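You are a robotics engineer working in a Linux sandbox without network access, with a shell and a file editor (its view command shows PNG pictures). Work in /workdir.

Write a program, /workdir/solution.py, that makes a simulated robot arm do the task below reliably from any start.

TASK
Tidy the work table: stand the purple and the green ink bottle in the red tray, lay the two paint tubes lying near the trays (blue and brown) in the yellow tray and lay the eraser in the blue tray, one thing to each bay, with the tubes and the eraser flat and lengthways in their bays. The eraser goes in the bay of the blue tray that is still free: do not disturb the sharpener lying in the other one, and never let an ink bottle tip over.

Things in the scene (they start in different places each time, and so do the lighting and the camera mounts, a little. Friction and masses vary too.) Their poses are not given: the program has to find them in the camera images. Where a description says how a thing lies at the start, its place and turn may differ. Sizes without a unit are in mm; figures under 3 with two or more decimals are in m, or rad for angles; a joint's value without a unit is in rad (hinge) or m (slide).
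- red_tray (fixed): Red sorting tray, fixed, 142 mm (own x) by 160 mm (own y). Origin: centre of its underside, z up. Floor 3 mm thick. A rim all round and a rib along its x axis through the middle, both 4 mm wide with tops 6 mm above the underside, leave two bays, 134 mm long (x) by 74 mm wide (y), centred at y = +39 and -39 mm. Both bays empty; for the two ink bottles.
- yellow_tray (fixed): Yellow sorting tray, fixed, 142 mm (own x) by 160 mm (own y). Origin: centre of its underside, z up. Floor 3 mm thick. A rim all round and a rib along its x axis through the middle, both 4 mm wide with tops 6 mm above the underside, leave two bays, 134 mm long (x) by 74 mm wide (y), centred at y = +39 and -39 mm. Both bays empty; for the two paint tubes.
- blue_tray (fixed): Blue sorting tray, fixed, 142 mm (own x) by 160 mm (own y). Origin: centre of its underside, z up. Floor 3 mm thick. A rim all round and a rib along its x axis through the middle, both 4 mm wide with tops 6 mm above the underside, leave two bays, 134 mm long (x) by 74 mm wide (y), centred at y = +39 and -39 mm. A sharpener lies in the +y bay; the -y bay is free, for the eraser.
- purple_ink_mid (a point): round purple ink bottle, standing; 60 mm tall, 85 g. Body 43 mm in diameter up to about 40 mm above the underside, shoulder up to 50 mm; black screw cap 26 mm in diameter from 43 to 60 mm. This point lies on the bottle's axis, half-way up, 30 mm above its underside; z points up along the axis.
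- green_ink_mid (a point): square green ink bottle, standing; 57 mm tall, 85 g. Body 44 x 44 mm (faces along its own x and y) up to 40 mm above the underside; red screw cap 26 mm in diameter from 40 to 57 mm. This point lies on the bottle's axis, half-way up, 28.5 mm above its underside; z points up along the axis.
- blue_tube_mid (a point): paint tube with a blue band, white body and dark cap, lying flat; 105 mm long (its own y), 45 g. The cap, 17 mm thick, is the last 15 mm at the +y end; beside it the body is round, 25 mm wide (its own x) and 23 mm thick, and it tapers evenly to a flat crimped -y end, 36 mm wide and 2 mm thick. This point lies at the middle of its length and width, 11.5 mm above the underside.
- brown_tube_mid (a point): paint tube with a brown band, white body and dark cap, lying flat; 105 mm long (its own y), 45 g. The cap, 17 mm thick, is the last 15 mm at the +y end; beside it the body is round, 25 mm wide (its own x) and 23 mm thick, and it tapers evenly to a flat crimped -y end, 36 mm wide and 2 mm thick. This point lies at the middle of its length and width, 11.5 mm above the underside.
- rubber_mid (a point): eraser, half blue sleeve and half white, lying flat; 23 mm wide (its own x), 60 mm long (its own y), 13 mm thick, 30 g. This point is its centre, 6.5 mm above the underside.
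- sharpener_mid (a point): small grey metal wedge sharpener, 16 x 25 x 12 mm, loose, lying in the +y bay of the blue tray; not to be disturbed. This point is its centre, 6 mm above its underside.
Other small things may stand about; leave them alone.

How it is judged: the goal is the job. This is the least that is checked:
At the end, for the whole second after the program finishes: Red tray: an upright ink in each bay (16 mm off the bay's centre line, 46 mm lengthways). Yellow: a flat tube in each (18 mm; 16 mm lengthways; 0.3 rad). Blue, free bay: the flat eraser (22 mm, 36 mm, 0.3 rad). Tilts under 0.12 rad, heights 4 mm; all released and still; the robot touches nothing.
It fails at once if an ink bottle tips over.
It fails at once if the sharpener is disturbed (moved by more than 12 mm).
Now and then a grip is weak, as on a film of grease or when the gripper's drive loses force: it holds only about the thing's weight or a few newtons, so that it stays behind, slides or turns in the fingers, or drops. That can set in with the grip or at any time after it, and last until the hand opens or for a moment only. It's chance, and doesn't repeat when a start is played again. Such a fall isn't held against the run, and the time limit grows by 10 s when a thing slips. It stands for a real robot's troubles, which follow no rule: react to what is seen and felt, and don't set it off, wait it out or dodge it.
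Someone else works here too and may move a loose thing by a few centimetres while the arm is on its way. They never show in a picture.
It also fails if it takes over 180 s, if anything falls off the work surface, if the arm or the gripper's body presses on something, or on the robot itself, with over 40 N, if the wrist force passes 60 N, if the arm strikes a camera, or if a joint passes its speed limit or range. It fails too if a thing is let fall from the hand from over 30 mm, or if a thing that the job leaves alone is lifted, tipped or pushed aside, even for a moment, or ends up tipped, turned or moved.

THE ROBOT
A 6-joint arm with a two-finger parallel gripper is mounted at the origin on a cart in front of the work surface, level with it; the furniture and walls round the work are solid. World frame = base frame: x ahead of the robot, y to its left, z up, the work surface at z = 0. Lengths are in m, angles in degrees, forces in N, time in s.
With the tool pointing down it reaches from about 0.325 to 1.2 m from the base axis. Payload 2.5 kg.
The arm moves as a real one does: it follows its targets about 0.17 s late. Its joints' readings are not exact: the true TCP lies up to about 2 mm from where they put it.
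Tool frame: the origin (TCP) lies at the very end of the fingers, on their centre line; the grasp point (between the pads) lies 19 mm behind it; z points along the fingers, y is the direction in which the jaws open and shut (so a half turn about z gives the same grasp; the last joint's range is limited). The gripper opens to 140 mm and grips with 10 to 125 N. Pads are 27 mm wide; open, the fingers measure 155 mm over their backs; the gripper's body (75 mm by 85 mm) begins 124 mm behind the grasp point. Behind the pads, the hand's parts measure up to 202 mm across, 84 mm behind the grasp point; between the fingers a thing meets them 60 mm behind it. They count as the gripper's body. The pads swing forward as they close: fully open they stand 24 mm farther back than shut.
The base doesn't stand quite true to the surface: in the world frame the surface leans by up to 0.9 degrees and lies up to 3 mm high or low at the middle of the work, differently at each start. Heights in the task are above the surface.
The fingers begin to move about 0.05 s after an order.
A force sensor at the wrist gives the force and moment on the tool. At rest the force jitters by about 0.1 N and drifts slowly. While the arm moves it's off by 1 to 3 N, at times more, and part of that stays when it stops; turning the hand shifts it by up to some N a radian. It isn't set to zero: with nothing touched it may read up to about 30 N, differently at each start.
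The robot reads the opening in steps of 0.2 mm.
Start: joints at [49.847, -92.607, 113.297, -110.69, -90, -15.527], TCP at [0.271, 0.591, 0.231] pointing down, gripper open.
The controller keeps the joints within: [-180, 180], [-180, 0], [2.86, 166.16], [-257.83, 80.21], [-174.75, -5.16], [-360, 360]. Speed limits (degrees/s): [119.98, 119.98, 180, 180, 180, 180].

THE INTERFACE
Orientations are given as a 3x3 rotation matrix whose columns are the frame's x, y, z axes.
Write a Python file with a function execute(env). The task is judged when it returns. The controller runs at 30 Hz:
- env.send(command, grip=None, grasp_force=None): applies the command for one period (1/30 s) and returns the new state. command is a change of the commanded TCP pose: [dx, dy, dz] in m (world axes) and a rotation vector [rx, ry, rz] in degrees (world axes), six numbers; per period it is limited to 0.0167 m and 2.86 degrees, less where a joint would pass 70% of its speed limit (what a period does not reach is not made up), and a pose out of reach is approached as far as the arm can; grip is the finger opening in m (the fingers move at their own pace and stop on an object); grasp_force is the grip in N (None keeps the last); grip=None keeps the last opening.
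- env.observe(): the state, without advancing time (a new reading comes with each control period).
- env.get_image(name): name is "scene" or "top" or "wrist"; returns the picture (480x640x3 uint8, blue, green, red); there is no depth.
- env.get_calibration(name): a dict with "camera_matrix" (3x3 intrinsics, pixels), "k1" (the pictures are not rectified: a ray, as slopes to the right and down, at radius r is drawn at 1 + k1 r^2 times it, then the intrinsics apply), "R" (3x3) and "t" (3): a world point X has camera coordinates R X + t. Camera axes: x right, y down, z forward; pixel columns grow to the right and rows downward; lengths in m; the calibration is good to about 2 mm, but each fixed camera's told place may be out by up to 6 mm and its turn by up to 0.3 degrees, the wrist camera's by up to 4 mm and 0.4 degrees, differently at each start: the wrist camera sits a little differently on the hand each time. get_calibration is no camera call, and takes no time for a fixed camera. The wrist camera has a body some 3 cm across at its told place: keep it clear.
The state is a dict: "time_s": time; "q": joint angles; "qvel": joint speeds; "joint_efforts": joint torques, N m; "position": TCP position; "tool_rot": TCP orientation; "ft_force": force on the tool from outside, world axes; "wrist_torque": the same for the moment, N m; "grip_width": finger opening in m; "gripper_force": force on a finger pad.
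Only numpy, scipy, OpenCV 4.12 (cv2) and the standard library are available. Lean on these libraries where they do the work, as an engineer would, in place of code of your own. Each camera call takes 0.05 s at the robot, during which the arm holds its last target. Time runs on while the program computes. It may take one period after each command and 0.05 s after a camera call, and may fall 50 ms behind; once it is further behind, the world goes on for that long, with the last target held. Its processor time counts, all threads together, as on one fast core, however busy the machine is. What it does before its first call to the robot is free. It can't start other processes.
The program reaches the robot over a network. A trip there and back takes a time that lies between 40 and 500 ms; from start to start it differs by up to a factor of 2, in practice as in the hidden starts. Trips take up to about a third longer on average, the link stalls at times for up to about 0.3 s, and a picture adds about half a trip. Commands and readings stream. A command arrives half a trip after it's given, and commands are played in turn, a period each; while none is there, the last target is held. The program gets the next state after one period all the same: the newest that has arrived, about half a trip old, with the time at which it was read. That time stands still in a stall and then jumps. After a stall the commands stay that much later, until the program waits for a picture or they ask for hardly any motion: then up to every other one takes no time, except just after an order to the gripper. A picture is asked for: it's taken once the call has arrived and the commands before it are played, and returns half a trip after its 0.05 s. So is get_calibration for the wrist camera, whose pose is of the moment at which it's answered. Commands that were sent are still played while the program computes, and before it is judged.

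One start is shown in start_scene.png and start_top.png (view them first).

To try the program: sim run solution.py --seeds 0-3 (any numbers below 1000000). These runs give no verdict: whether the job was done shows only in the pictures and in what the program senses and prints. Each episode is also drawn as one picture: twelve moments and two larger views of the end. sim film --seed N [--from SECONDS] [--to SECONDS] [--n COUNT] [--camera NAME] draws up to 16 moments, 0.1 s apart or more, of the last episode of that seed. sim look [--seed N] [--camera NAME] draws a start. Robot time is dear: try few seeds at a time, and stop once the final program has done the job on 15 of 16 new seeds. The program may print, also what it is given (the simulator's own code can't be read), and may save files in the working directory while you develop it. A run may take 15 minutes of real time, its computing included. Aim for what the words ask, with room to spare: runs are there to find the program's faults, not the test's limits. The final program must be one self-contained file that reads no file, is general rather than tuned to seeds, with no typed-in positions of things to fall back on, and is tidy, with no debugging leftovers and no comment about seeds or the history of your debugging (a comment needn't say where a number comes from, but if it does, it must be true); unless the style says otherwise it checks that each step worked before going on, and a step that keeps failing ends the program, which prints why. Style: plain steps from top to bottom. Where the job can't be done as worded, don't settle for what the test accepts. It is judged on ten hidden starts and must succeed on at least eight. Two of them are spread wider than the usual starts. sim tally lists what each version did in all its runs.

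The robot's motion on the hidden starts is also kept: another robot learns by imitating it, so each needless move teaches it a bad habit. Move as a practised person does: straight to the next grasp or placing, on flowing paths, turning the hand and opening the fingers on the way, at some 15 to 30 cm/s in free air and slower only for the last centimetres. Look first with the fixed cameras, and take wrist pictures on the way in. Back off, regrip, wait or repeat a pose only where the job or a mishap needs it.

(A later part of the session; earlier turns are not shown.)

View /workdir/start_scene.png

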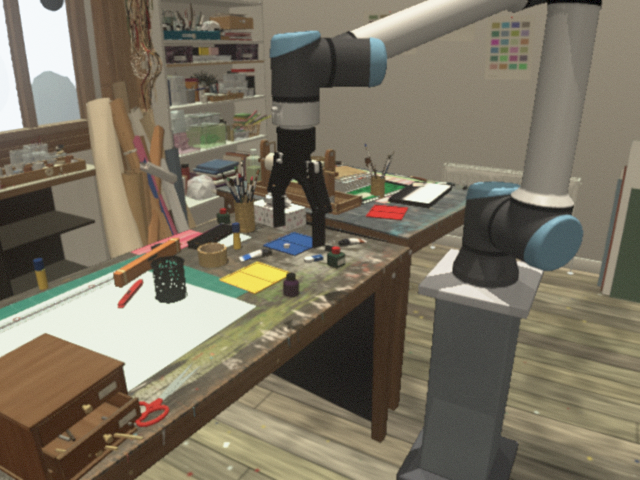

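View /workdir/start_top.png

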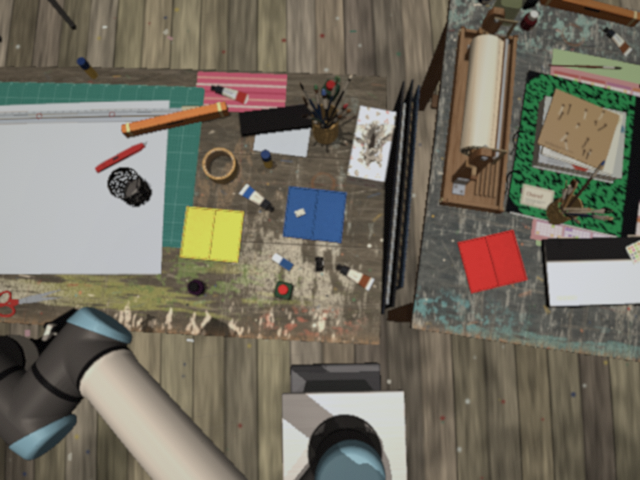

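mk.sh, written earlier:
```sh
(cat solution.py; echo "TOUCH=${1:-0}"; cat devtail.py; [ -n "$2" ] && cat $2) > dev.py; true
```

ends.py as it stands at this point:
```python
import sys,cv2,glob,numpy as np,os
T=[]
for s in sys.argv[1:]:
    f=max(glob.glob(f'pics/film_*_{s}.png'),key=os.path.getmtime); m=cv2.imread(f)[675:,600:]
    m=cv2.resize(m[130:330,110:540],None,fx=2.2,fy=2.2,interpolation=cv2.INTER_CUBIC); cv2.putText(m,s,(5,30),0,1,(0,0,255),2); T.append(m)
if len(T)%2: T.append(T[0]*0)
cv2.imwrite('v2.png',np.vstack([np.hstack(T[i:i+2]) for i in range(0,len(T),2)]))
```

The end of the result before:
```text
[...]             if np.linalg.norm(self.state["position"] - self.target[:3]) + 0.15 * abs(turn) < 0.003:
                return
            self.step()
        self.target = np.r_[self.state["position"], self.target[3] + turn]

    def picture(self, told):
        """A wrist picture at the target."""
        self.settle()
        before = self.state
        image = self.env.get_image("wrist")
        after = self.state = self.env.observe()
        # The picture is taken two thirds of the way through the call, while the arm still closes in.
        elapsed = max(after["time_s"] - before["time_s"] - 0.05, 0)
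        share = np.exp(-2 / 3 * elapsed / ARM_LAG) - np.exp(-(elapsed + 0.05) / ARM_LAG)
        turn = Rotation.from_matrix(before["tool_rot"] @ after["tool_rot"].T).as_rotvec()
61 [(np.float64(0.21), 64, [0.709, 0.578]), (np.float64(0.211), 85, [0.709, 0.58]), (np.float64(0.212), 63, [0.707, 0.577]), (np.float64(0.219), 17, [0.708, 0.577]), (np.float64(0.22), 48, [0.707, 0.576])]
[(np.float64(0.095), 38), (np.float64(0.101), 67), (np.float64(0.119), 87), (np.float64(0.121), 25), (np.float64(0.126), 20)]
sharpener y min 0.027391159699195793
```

```bash
cd /workdir; cat > ends.py <<'E'
import sys,cv2,glob,numpy as np,os
T=[]
for s in sys.argv[1:]:
    f=max(glob.glob(f'pics/film_*_{s}.png'),key=os.path.getmtime); a=cv2.imread(f)[675:]
    m=cv2.resize(a[130:330,710:1140],None,fx=1.6,fy=1.6,interpolation=cv2.INTER_CUBIC); cv2.putText(m,s,(5,30),0,1,(0,0,255),2)
    T.append(np.hstack([m,a[70:390,210:480]]))
if len(T)%2: T.append(T[0]*0)
cv2.imwrite('v2.png',np.vstack([np.hstack(T[i:i+2]) for i in range(0,len(T),2)]))
E
md5sum solution.py; sim run solution.py --seeds 200-203; python3 ends.py 200 201 202 203
```

View /workdir/v2.png

```text
7656b0fe936074684686e41a2014fc59  solution.py
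seed 200: ran (41.8 s, 0.58 s of it while the program computed)
  peaks (forces smoothed over 0.04 s; joint_speed as a share of its limit): {'wrist_N': 20.37, 'joint_speed': 0.36}
  printed:
    The purple ink is in the red tray.
    The green ink is in the red tray.
    The blue tube is in the yellow tray.
    The brown tube is in the yellow tray.
    The eraser is in the blue tray.
seed 201: ran (41.69 s, 0.97 s of it while the program computed)
  peaks (forces smoothed over 0.04 s; joint_speed as a share of its limit): {'wrist_N': 26.8, 'joint_speed': 0.53}
  printed:
    The purple ink is in the red tray.
    The green ink is in the red tray.
    The brown tube is in the yellow tray.
    The blue tube is in the yellow tray.
    The eraser is in the blue tray.
seed 202: ran (40.84 s, 0.78 s of it while the program computed)
  peaks (forces smoothed over 0.04 s; joint_speed as a share of its limit): {'wrist_N': 16.34, 'joint_speed': 0.49}
  printed:
    The purple ink is in the red tray.
    The green ink is in the red tray.
    The blue tube is in the yellow tray.
    The brown tube is in the yellow tray.
    The eraser is in the blue tray.
seed 203: ran (44.25 s, 0.99 s of it while the program computed)
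  peaks (forces smoothed over 0.04 s; joint_speed as a share of its limit): {'wrist_N': 13.89, 'joint_speed': 0.48}; upsets: ['purple_ink was moved 23 mm at 3.0 s']
  printed:
    The purple ink is in the red tray.
    The green ink is in the red tray.
    The brown tube is in the yellow tray.
    The blue tube is in the yellow tray.
    The eraser is in the blue tray.
seed 200 drawn, picture: /workdir/pics/film_18_200.png
seed 201 drawn, picture: /workdir/pics/film_18_201.png
seed 202 drawn, picture: /workdir/pics/film_18_202.png
seed 203 drawn, picture: /workdir/pics/film_18_203.png
4 run
```

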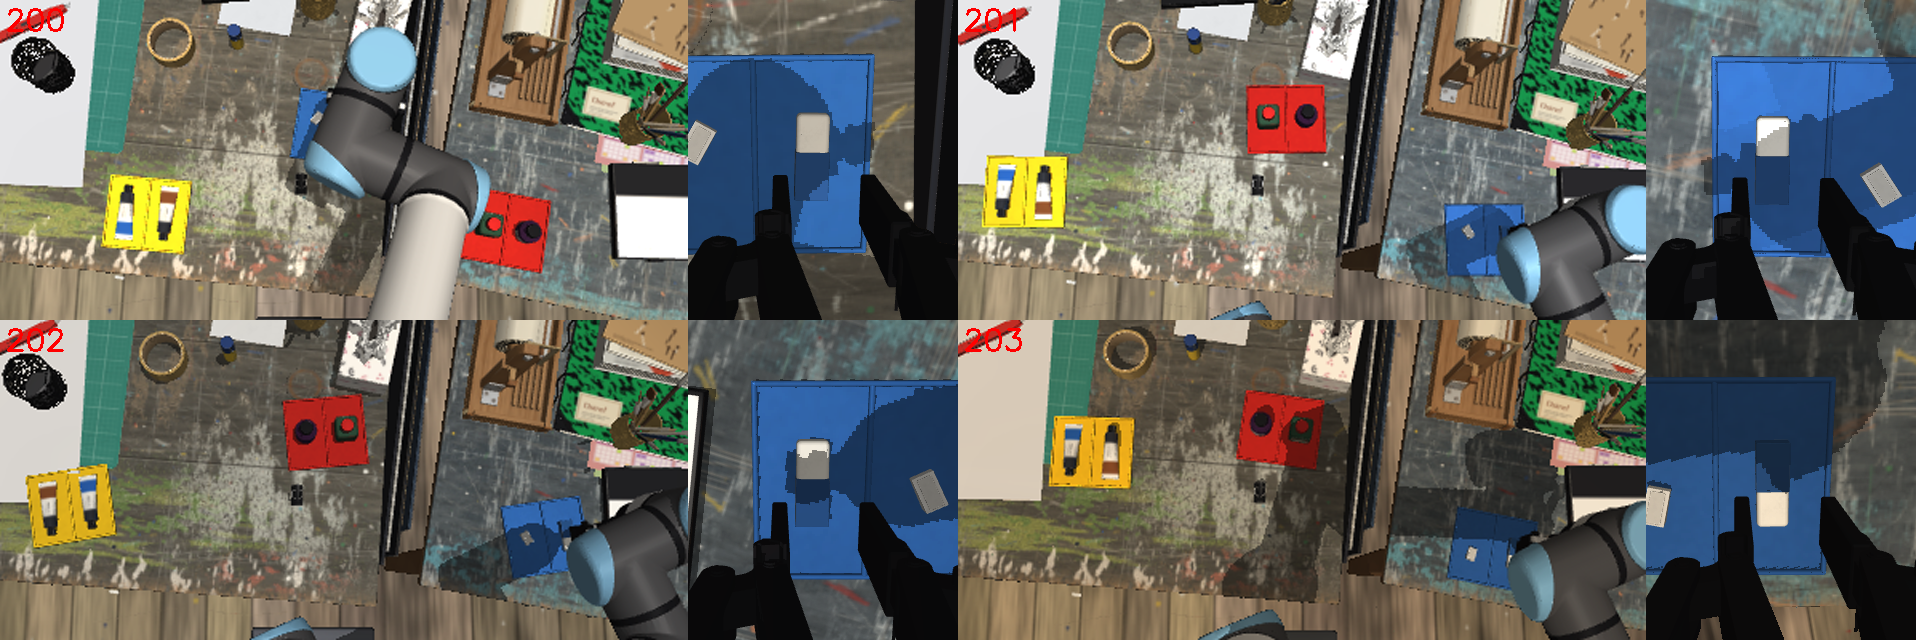

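```bash
cd /workdir; sim run solution.py --seeds 204-209 | grep -v "is in the\|drawn"; python3 ends.py 204 205 206 207 208 209
```

View /workdir/v2.png

```text
seed 204: ran (39.95 s, 0.92 s of it while the program computed)
  peaks (forces smoothed over 0.04 s; joint_speed as a share of its limit): {'wrist_N': 19.65, 'joint_speed': 0.48}
  printed:
seed 205: ran (49.58 s, 0.84 s of it while the program computed)
  peaks (forces smoothed over 0.04 s; joint_speed as a share of its limit): {'wrist_N': 10.72, 'joint_speed': 0.41}; upsets: ['purple_ink was moved 21 mm at 3.4 s']
  printed:
    The purple ink slipped out of the fingers; looking for it.
    The blue tube slipped out of the fingers; looking for it.
seed 206: ran (46.73 s, 0.96 s of it while the program computed)
  peaks (forces smoothed over 0.04 s; joint_speed as a share of its limit): {'wrist_N': 15.69, 'joint_speed': 0.53}; upsets: ['purple_ink was moved 22 mm at 3.2 s']
  printed:
seed 207: ran (42.38 s, 0.86 s of it while the program computed)
  peaks (forces smoothed over 0.04 s; joint_speed as a share of its limit): {'wrist_N': 15.18, 'joint_speed': 0.46}; upsets: ['purple_ink was moved 16 mm at 2.4 s']
  printed:
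    The eraser slipped out of the fingers; looking for it.
seed 208: ran (45.38 s, 1.05 s of it while the program computed)
  peaks (forces smoothed over 0.04 s; joint_speed as a share of its limit): {'wrist_N': 17.03, 'joint_speed': 0.49}
  printed:
seed 209: ran (39.81 s, 0.74 s of it while the program computed)
  peaks (forces smoothed over 0.04 s; joint_speed as a share of its limit): {'wrist_N': 15.51, 'joint_speed': 0.43}
  printed:
6 run
```

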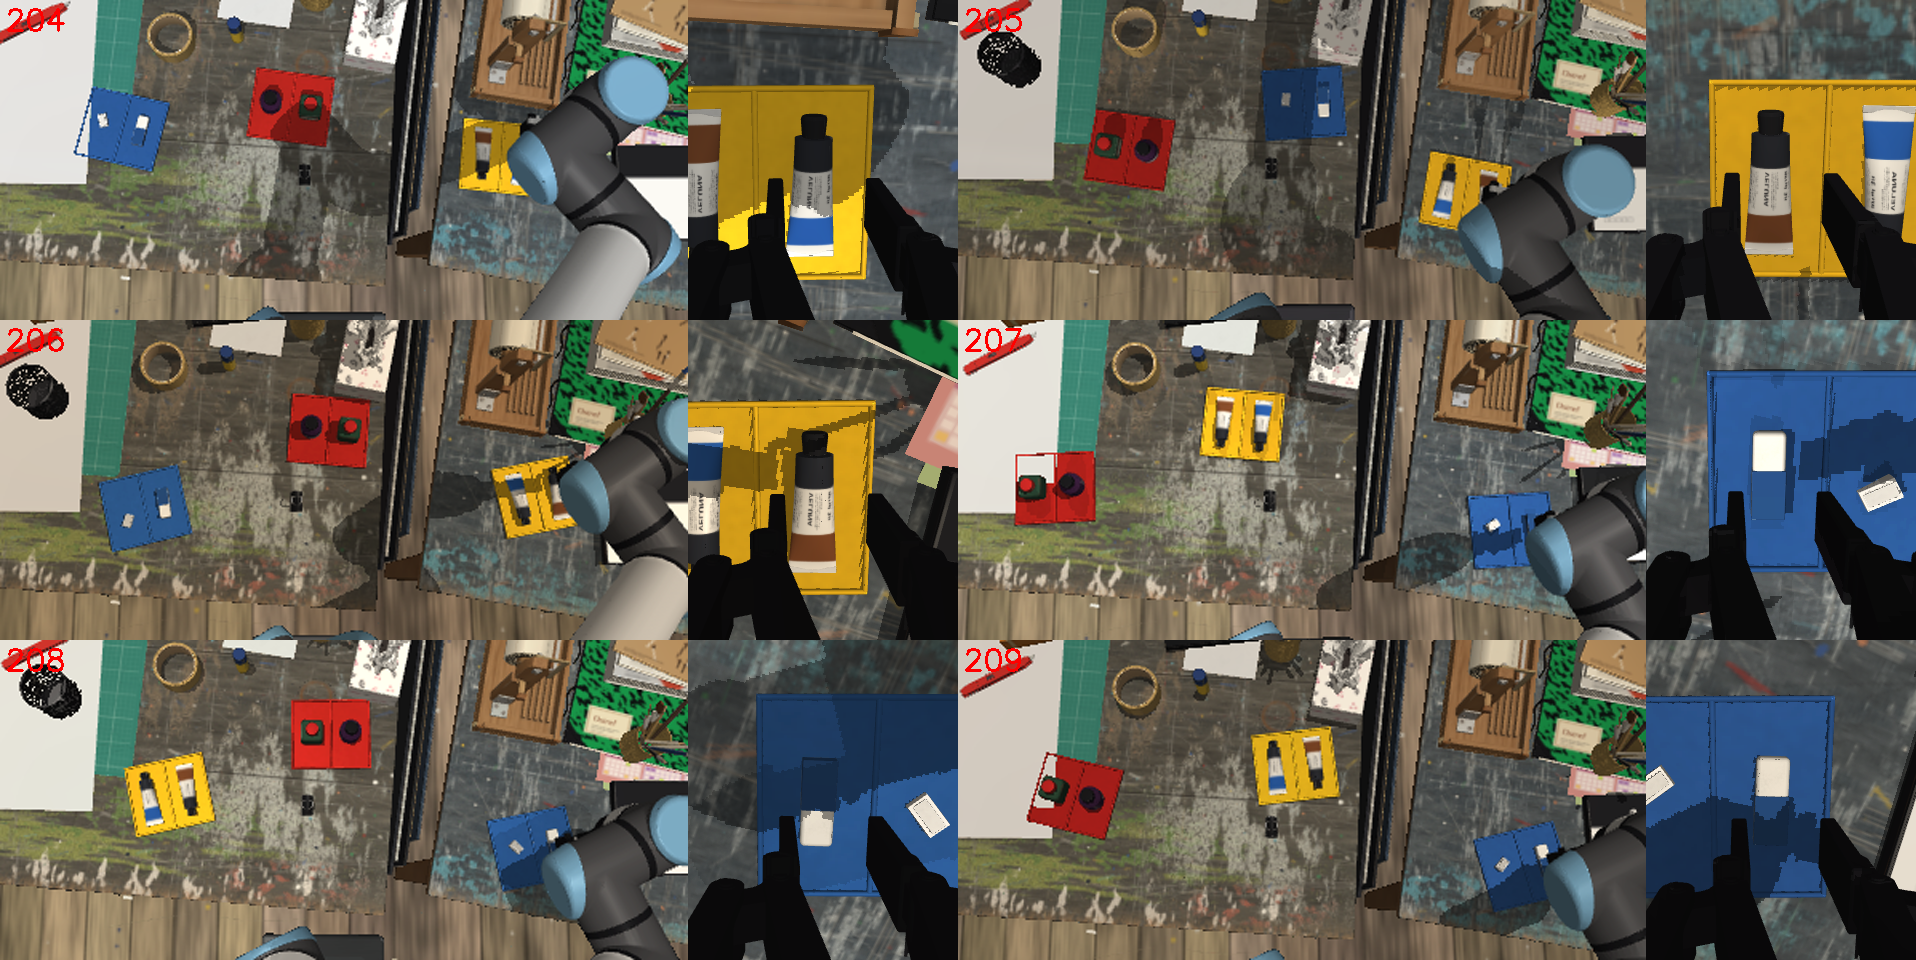

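```bash
cd /workdir; sim film --seed 205 --from 4.6 --to 9.1 --n 16 --camera wrist; sim film --seed 207 --from 31.5 --to 37.5 --n 16 --camera wrist; cp $(ls -t pics/part_*_205.png|head -1) a.png; cp $(ls -t pics/part_*_207.png|head -1) b.png
```

View /workdir/a.png

View /workdir/b.png

```text
picture: /workdir/pics/part_3_205.png
picture: /workdir/pics/part_4_207.png
```

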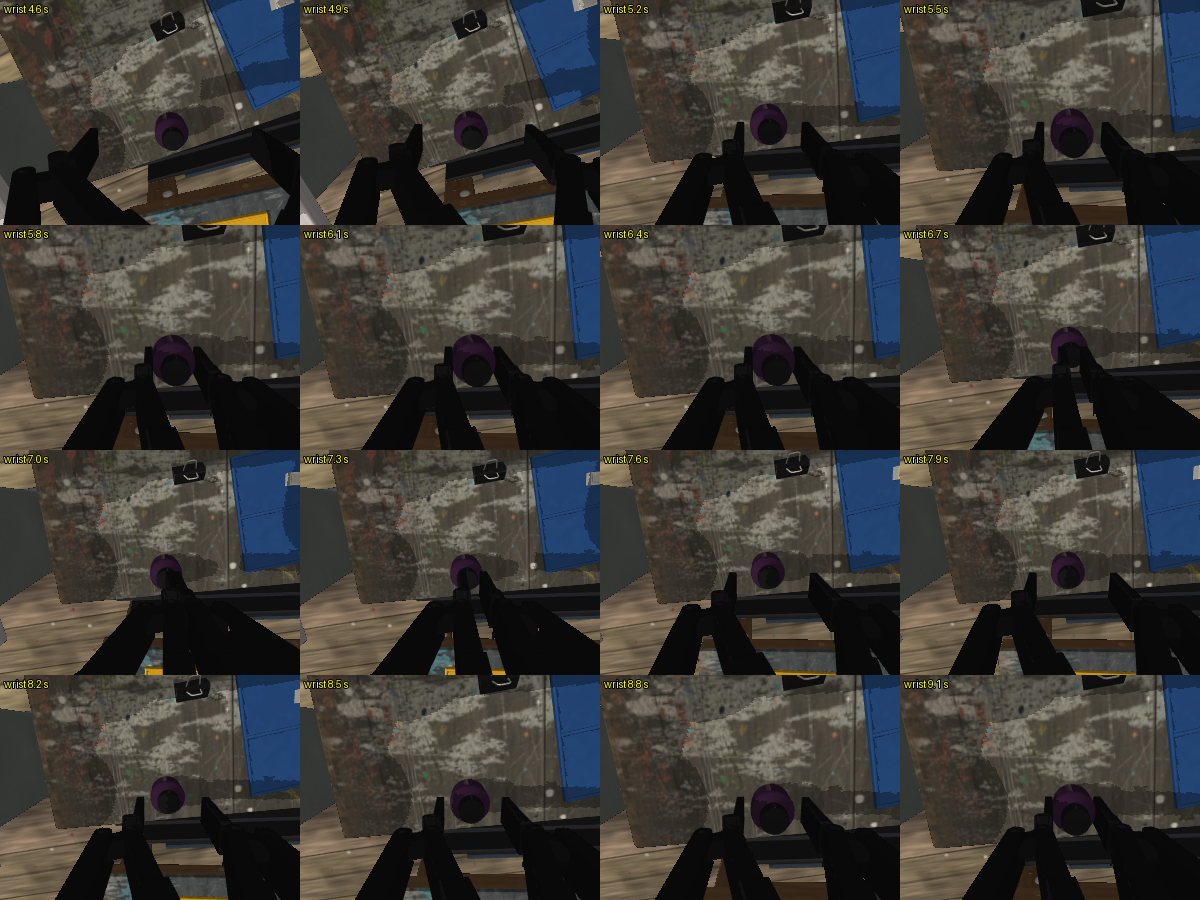

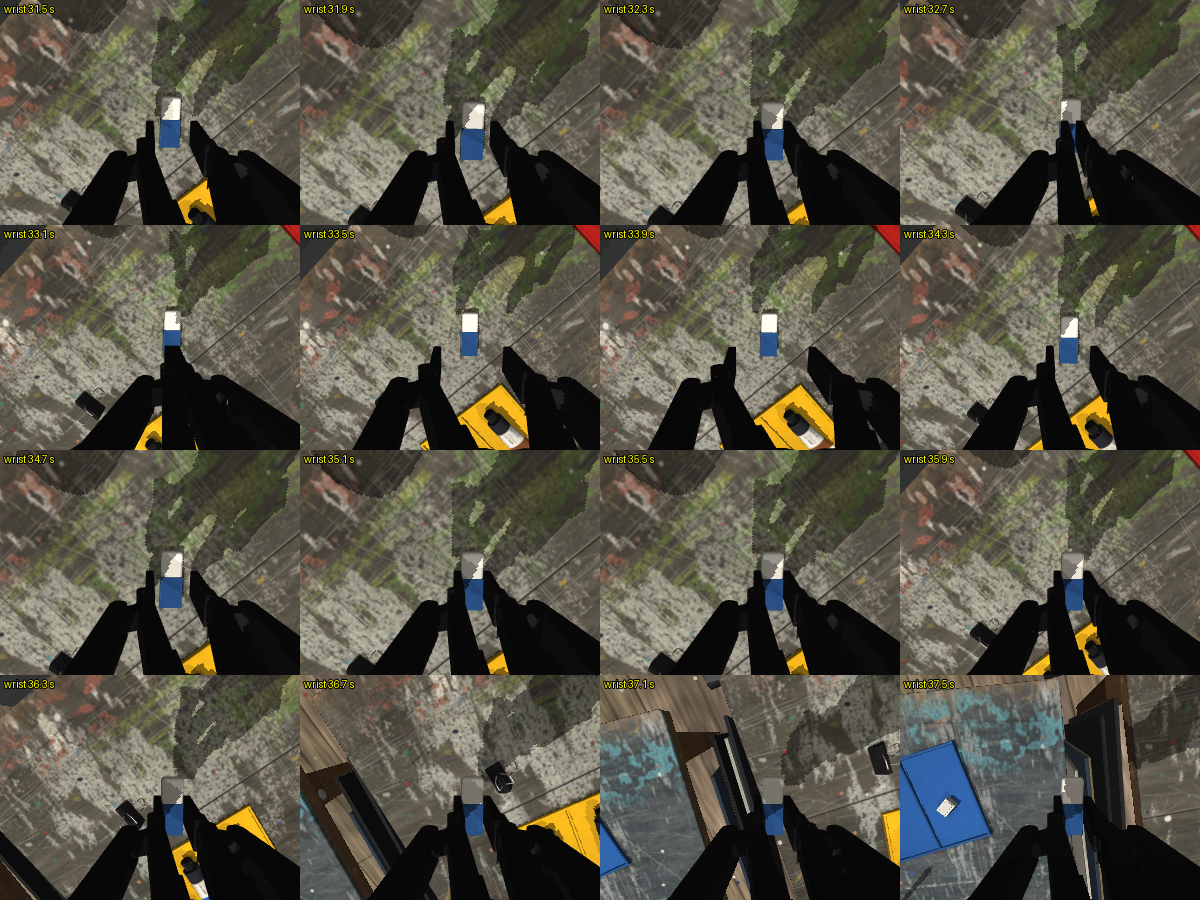

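```bash
cd /workdir; sim run solution.py --seeds 210-215 | grep -v "drawn"; python3 ends.py 210 211 212 213 214 215
```

View /workdir/v2.png

```text
seed 210: ran (48.41 s, 0.73 s of it while the program computed)
  peaks (forces smoothed over 0.04 s; joint_speed as a share of its limit): {'wrist_N': 25.86, 'joint_speed': 0.44}; upsets: ['purple_ink was moved 23 mm at 2.7 s']
  printed:
    The purple ink is in the red tray.
    The green ink is in the red tray.
    The brown tube has shifted in the fingers; setting it down by touch.
    The brown tube is in the yellow tray.
    The eraser is in the blue tray.
    The blue tube is in the yellow tray.
seed 211: ran (47.53 s, 0.71 s of it while the program computed)
  peaks (forces smoothed over 0.04 s; joint_speed as a share of its limit): {'wrist_N': 24.19, 'joint_speed': 0.53}; upsets: ['purple_ink was moved 22 mm at 6.9 s']
  printed:
    The green ink is in the red tray.
    The purple ink is in the red tray.
    The eraser slipped out of the fingers; looking for it.
    The eraser is in the blue tray.
    The brown tube is in the yellow tray.
    The blue tube is in the yellow tray.
seed 212: ran (42.69 s, 0.73 s of it while the program computed)
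  peaks (forces smoothed over 0.04 s; joint_speed as a share of its limit): {'wrist_N': 18.53, 'joint_speed': 0.48}
  printed:
    The green ink is in the red tray.
    The purple ink is in the red tray.
    The brown tube is in the yellow tray.
    The blue tube is in the yellow tray.
    The eraser is in the blue tray.
seed 213: ran (42.49 s, 0.64 s of it while the program computed)
  peaks (forces smoothed over 0.04 s; joint_speed as a share of its limit): {'wrist_N': 16.91, 'joint_speed': 0.39}
  printed:
    The green ink is in the red tray.
    The purple ink is in the red tray.
    The brown tube is in the yellow tray.
    The eraser is in the blue tray.
    The blue tube is in the yellow tray.
seed 214: ran (45.96 s, 0.79 s of it while the program computed)
  peaks (forces smoothed over 0.04 s; joint_speed as a share of its limit): {'wrist_N': 12.51, 'joint_speed': 0.54}; upsets: ['purple_ink was moved 24 mm at 2.8 s']
  printed:
    The purple ink is in the red tray.
    The green ink is in the red tray.
    The blue tube is in the yellow tray.
    The brown tube is in the yellow tray.
    The eraser is in the blue tray.
seed 215: ran (47.17 s, 0.76 s of it while the program computed)
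  peaks (forces smoothed over 0.04 s; joint_speed as a share of its limit): {'wrist_N': 16.98, 'joint_speed': 0.55}; upsets: ['purple_ink was moved 25 mm at 6.4 s']
  printed:
    The green ink is in the red tray.
    The purple ink is in the red tray.
    The brown tube is in the yellow tray.
    The eraser is in the blue tray.
    The blue tube is in the yellow tray.
6 run
```

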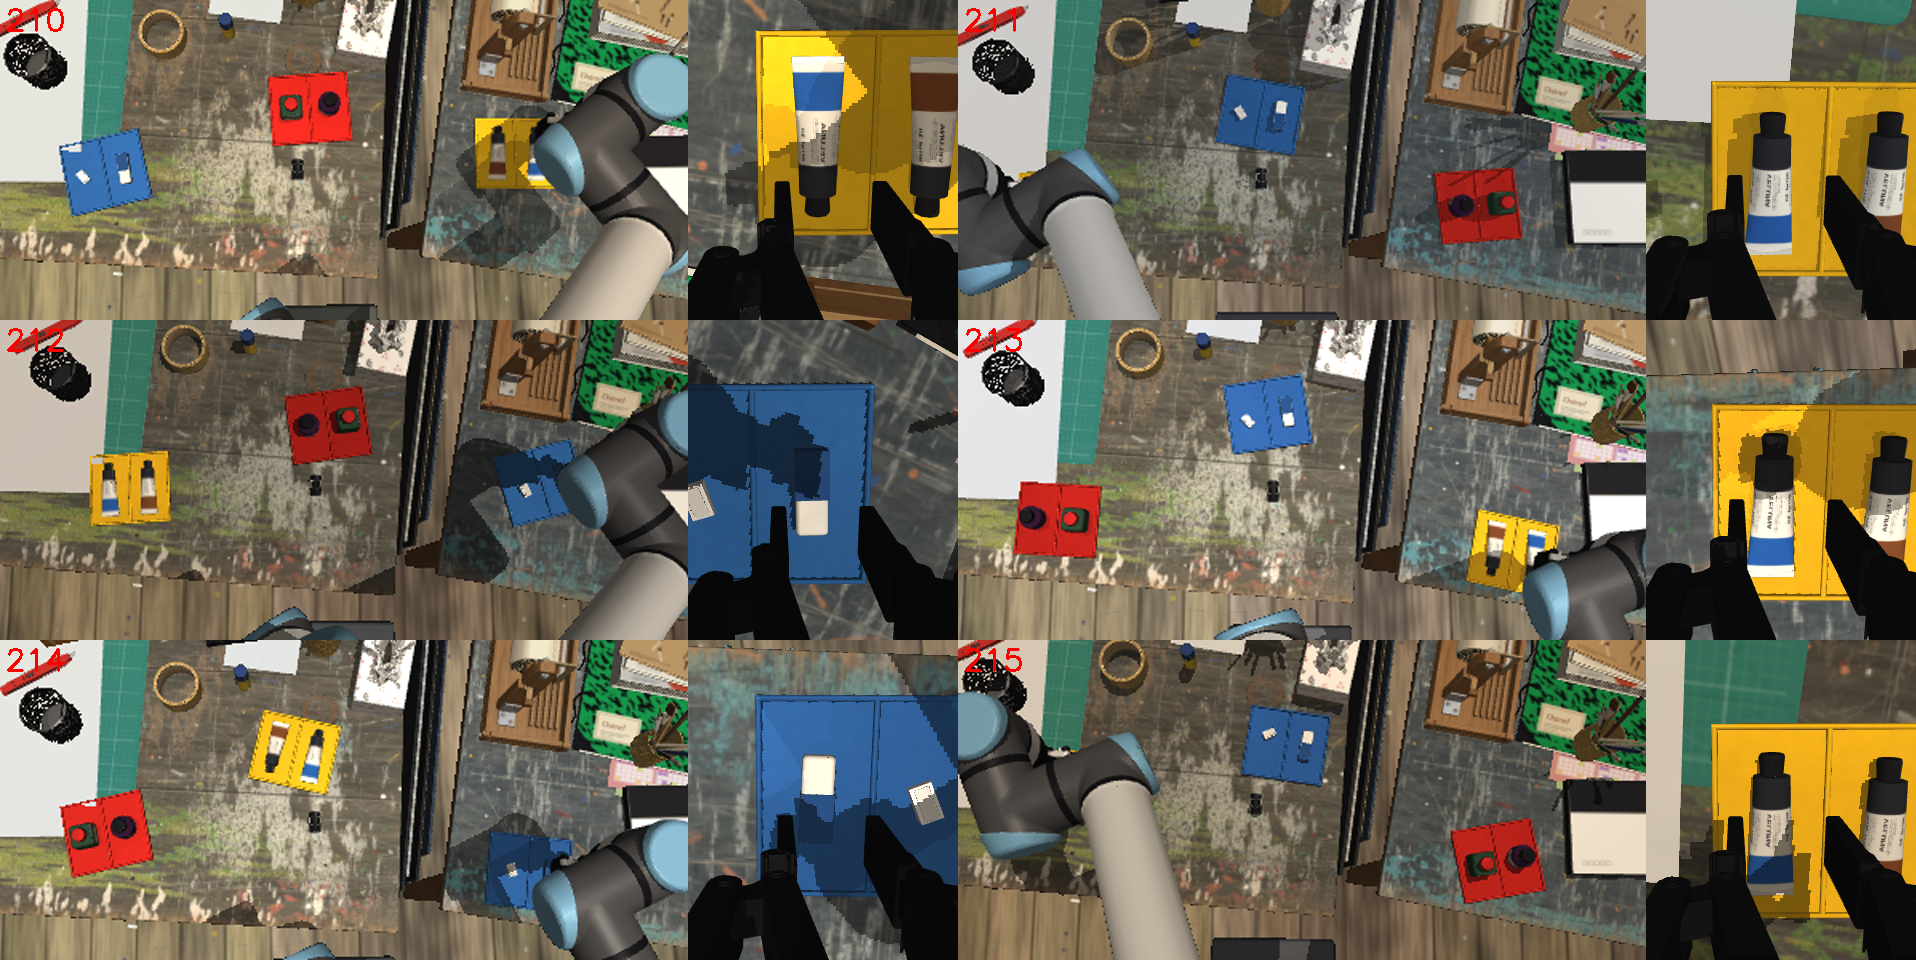

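```bash
cd /workdir; md5sum solution.py; grep -nE "seed|open\(|pickle|imwrite|imread" solution.py; sim tally; rm -rf data looks __pycache__ probe.py proto.py p2.py t2.py t3.py t4.py testtop.py caltop.py util.py show.py plot.py ends.py ed.py inj.py dev.py devtail.py mk.sh f.npy a.png b.png m0.png m1.png m2.png v.png v2.png v3.png; ls; wc -l solution.py
```

```text
7656b0fe936074684686e41a2014fc59  solution.py
version 1, probe.py: 2 runs, on seeds 0-1; peak wrist force 0 N, highest fall 0 mm, largest shift of a thing to be left alone 0 mm
version 2, probe.py: 1 runs, on seeds 1; peak wrist force 61 N, highest fall 0 mm, largest shift of a thing to be left alone 0 mm
version 3, probe.py: 1 runs, on seeds 1; peak wrist force 41 N, highest fall 0 mm, largest shift of a thing to be left alone 0 mm
version 4, dev.py: 1 runs, on seeds 1; peak wrist force 31 N, highest fall 0 mm, largest shift of a thing to be left alone 0 mm
version 5, dev.py: 2 runs, on seeds 6,70; peak wrist force 77 N, highest fall 0 mm, largest shift of a thing to be left alone 0 mm
version 6, dev.py: 2 runs, on seeds 46,70; peak wrist force 37 N, highest fall 3 mm, largest shift of a thing to be left alone 0 mm
version 7, dev.py: 4 runs, on seeds 100-103; peak wrist force 27 N, highest fall 1 mm, largest shift of a thing to be left alone 0 mm
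version 8, dev.py: 1 runs, on seeds 101; peak wrist force 33 N, highest fall 0 mm, largest shift of a thing to be left alone 0 mm
version 9, solution.py as it stands: 16 runs, on seeds 200-215; peak wrist force 27 N, highest fall 1 mm, largest shift of a thing to be left alone 0 mm
pics
solution.py
start_scene.png
start_top.png
877 solution.py
```

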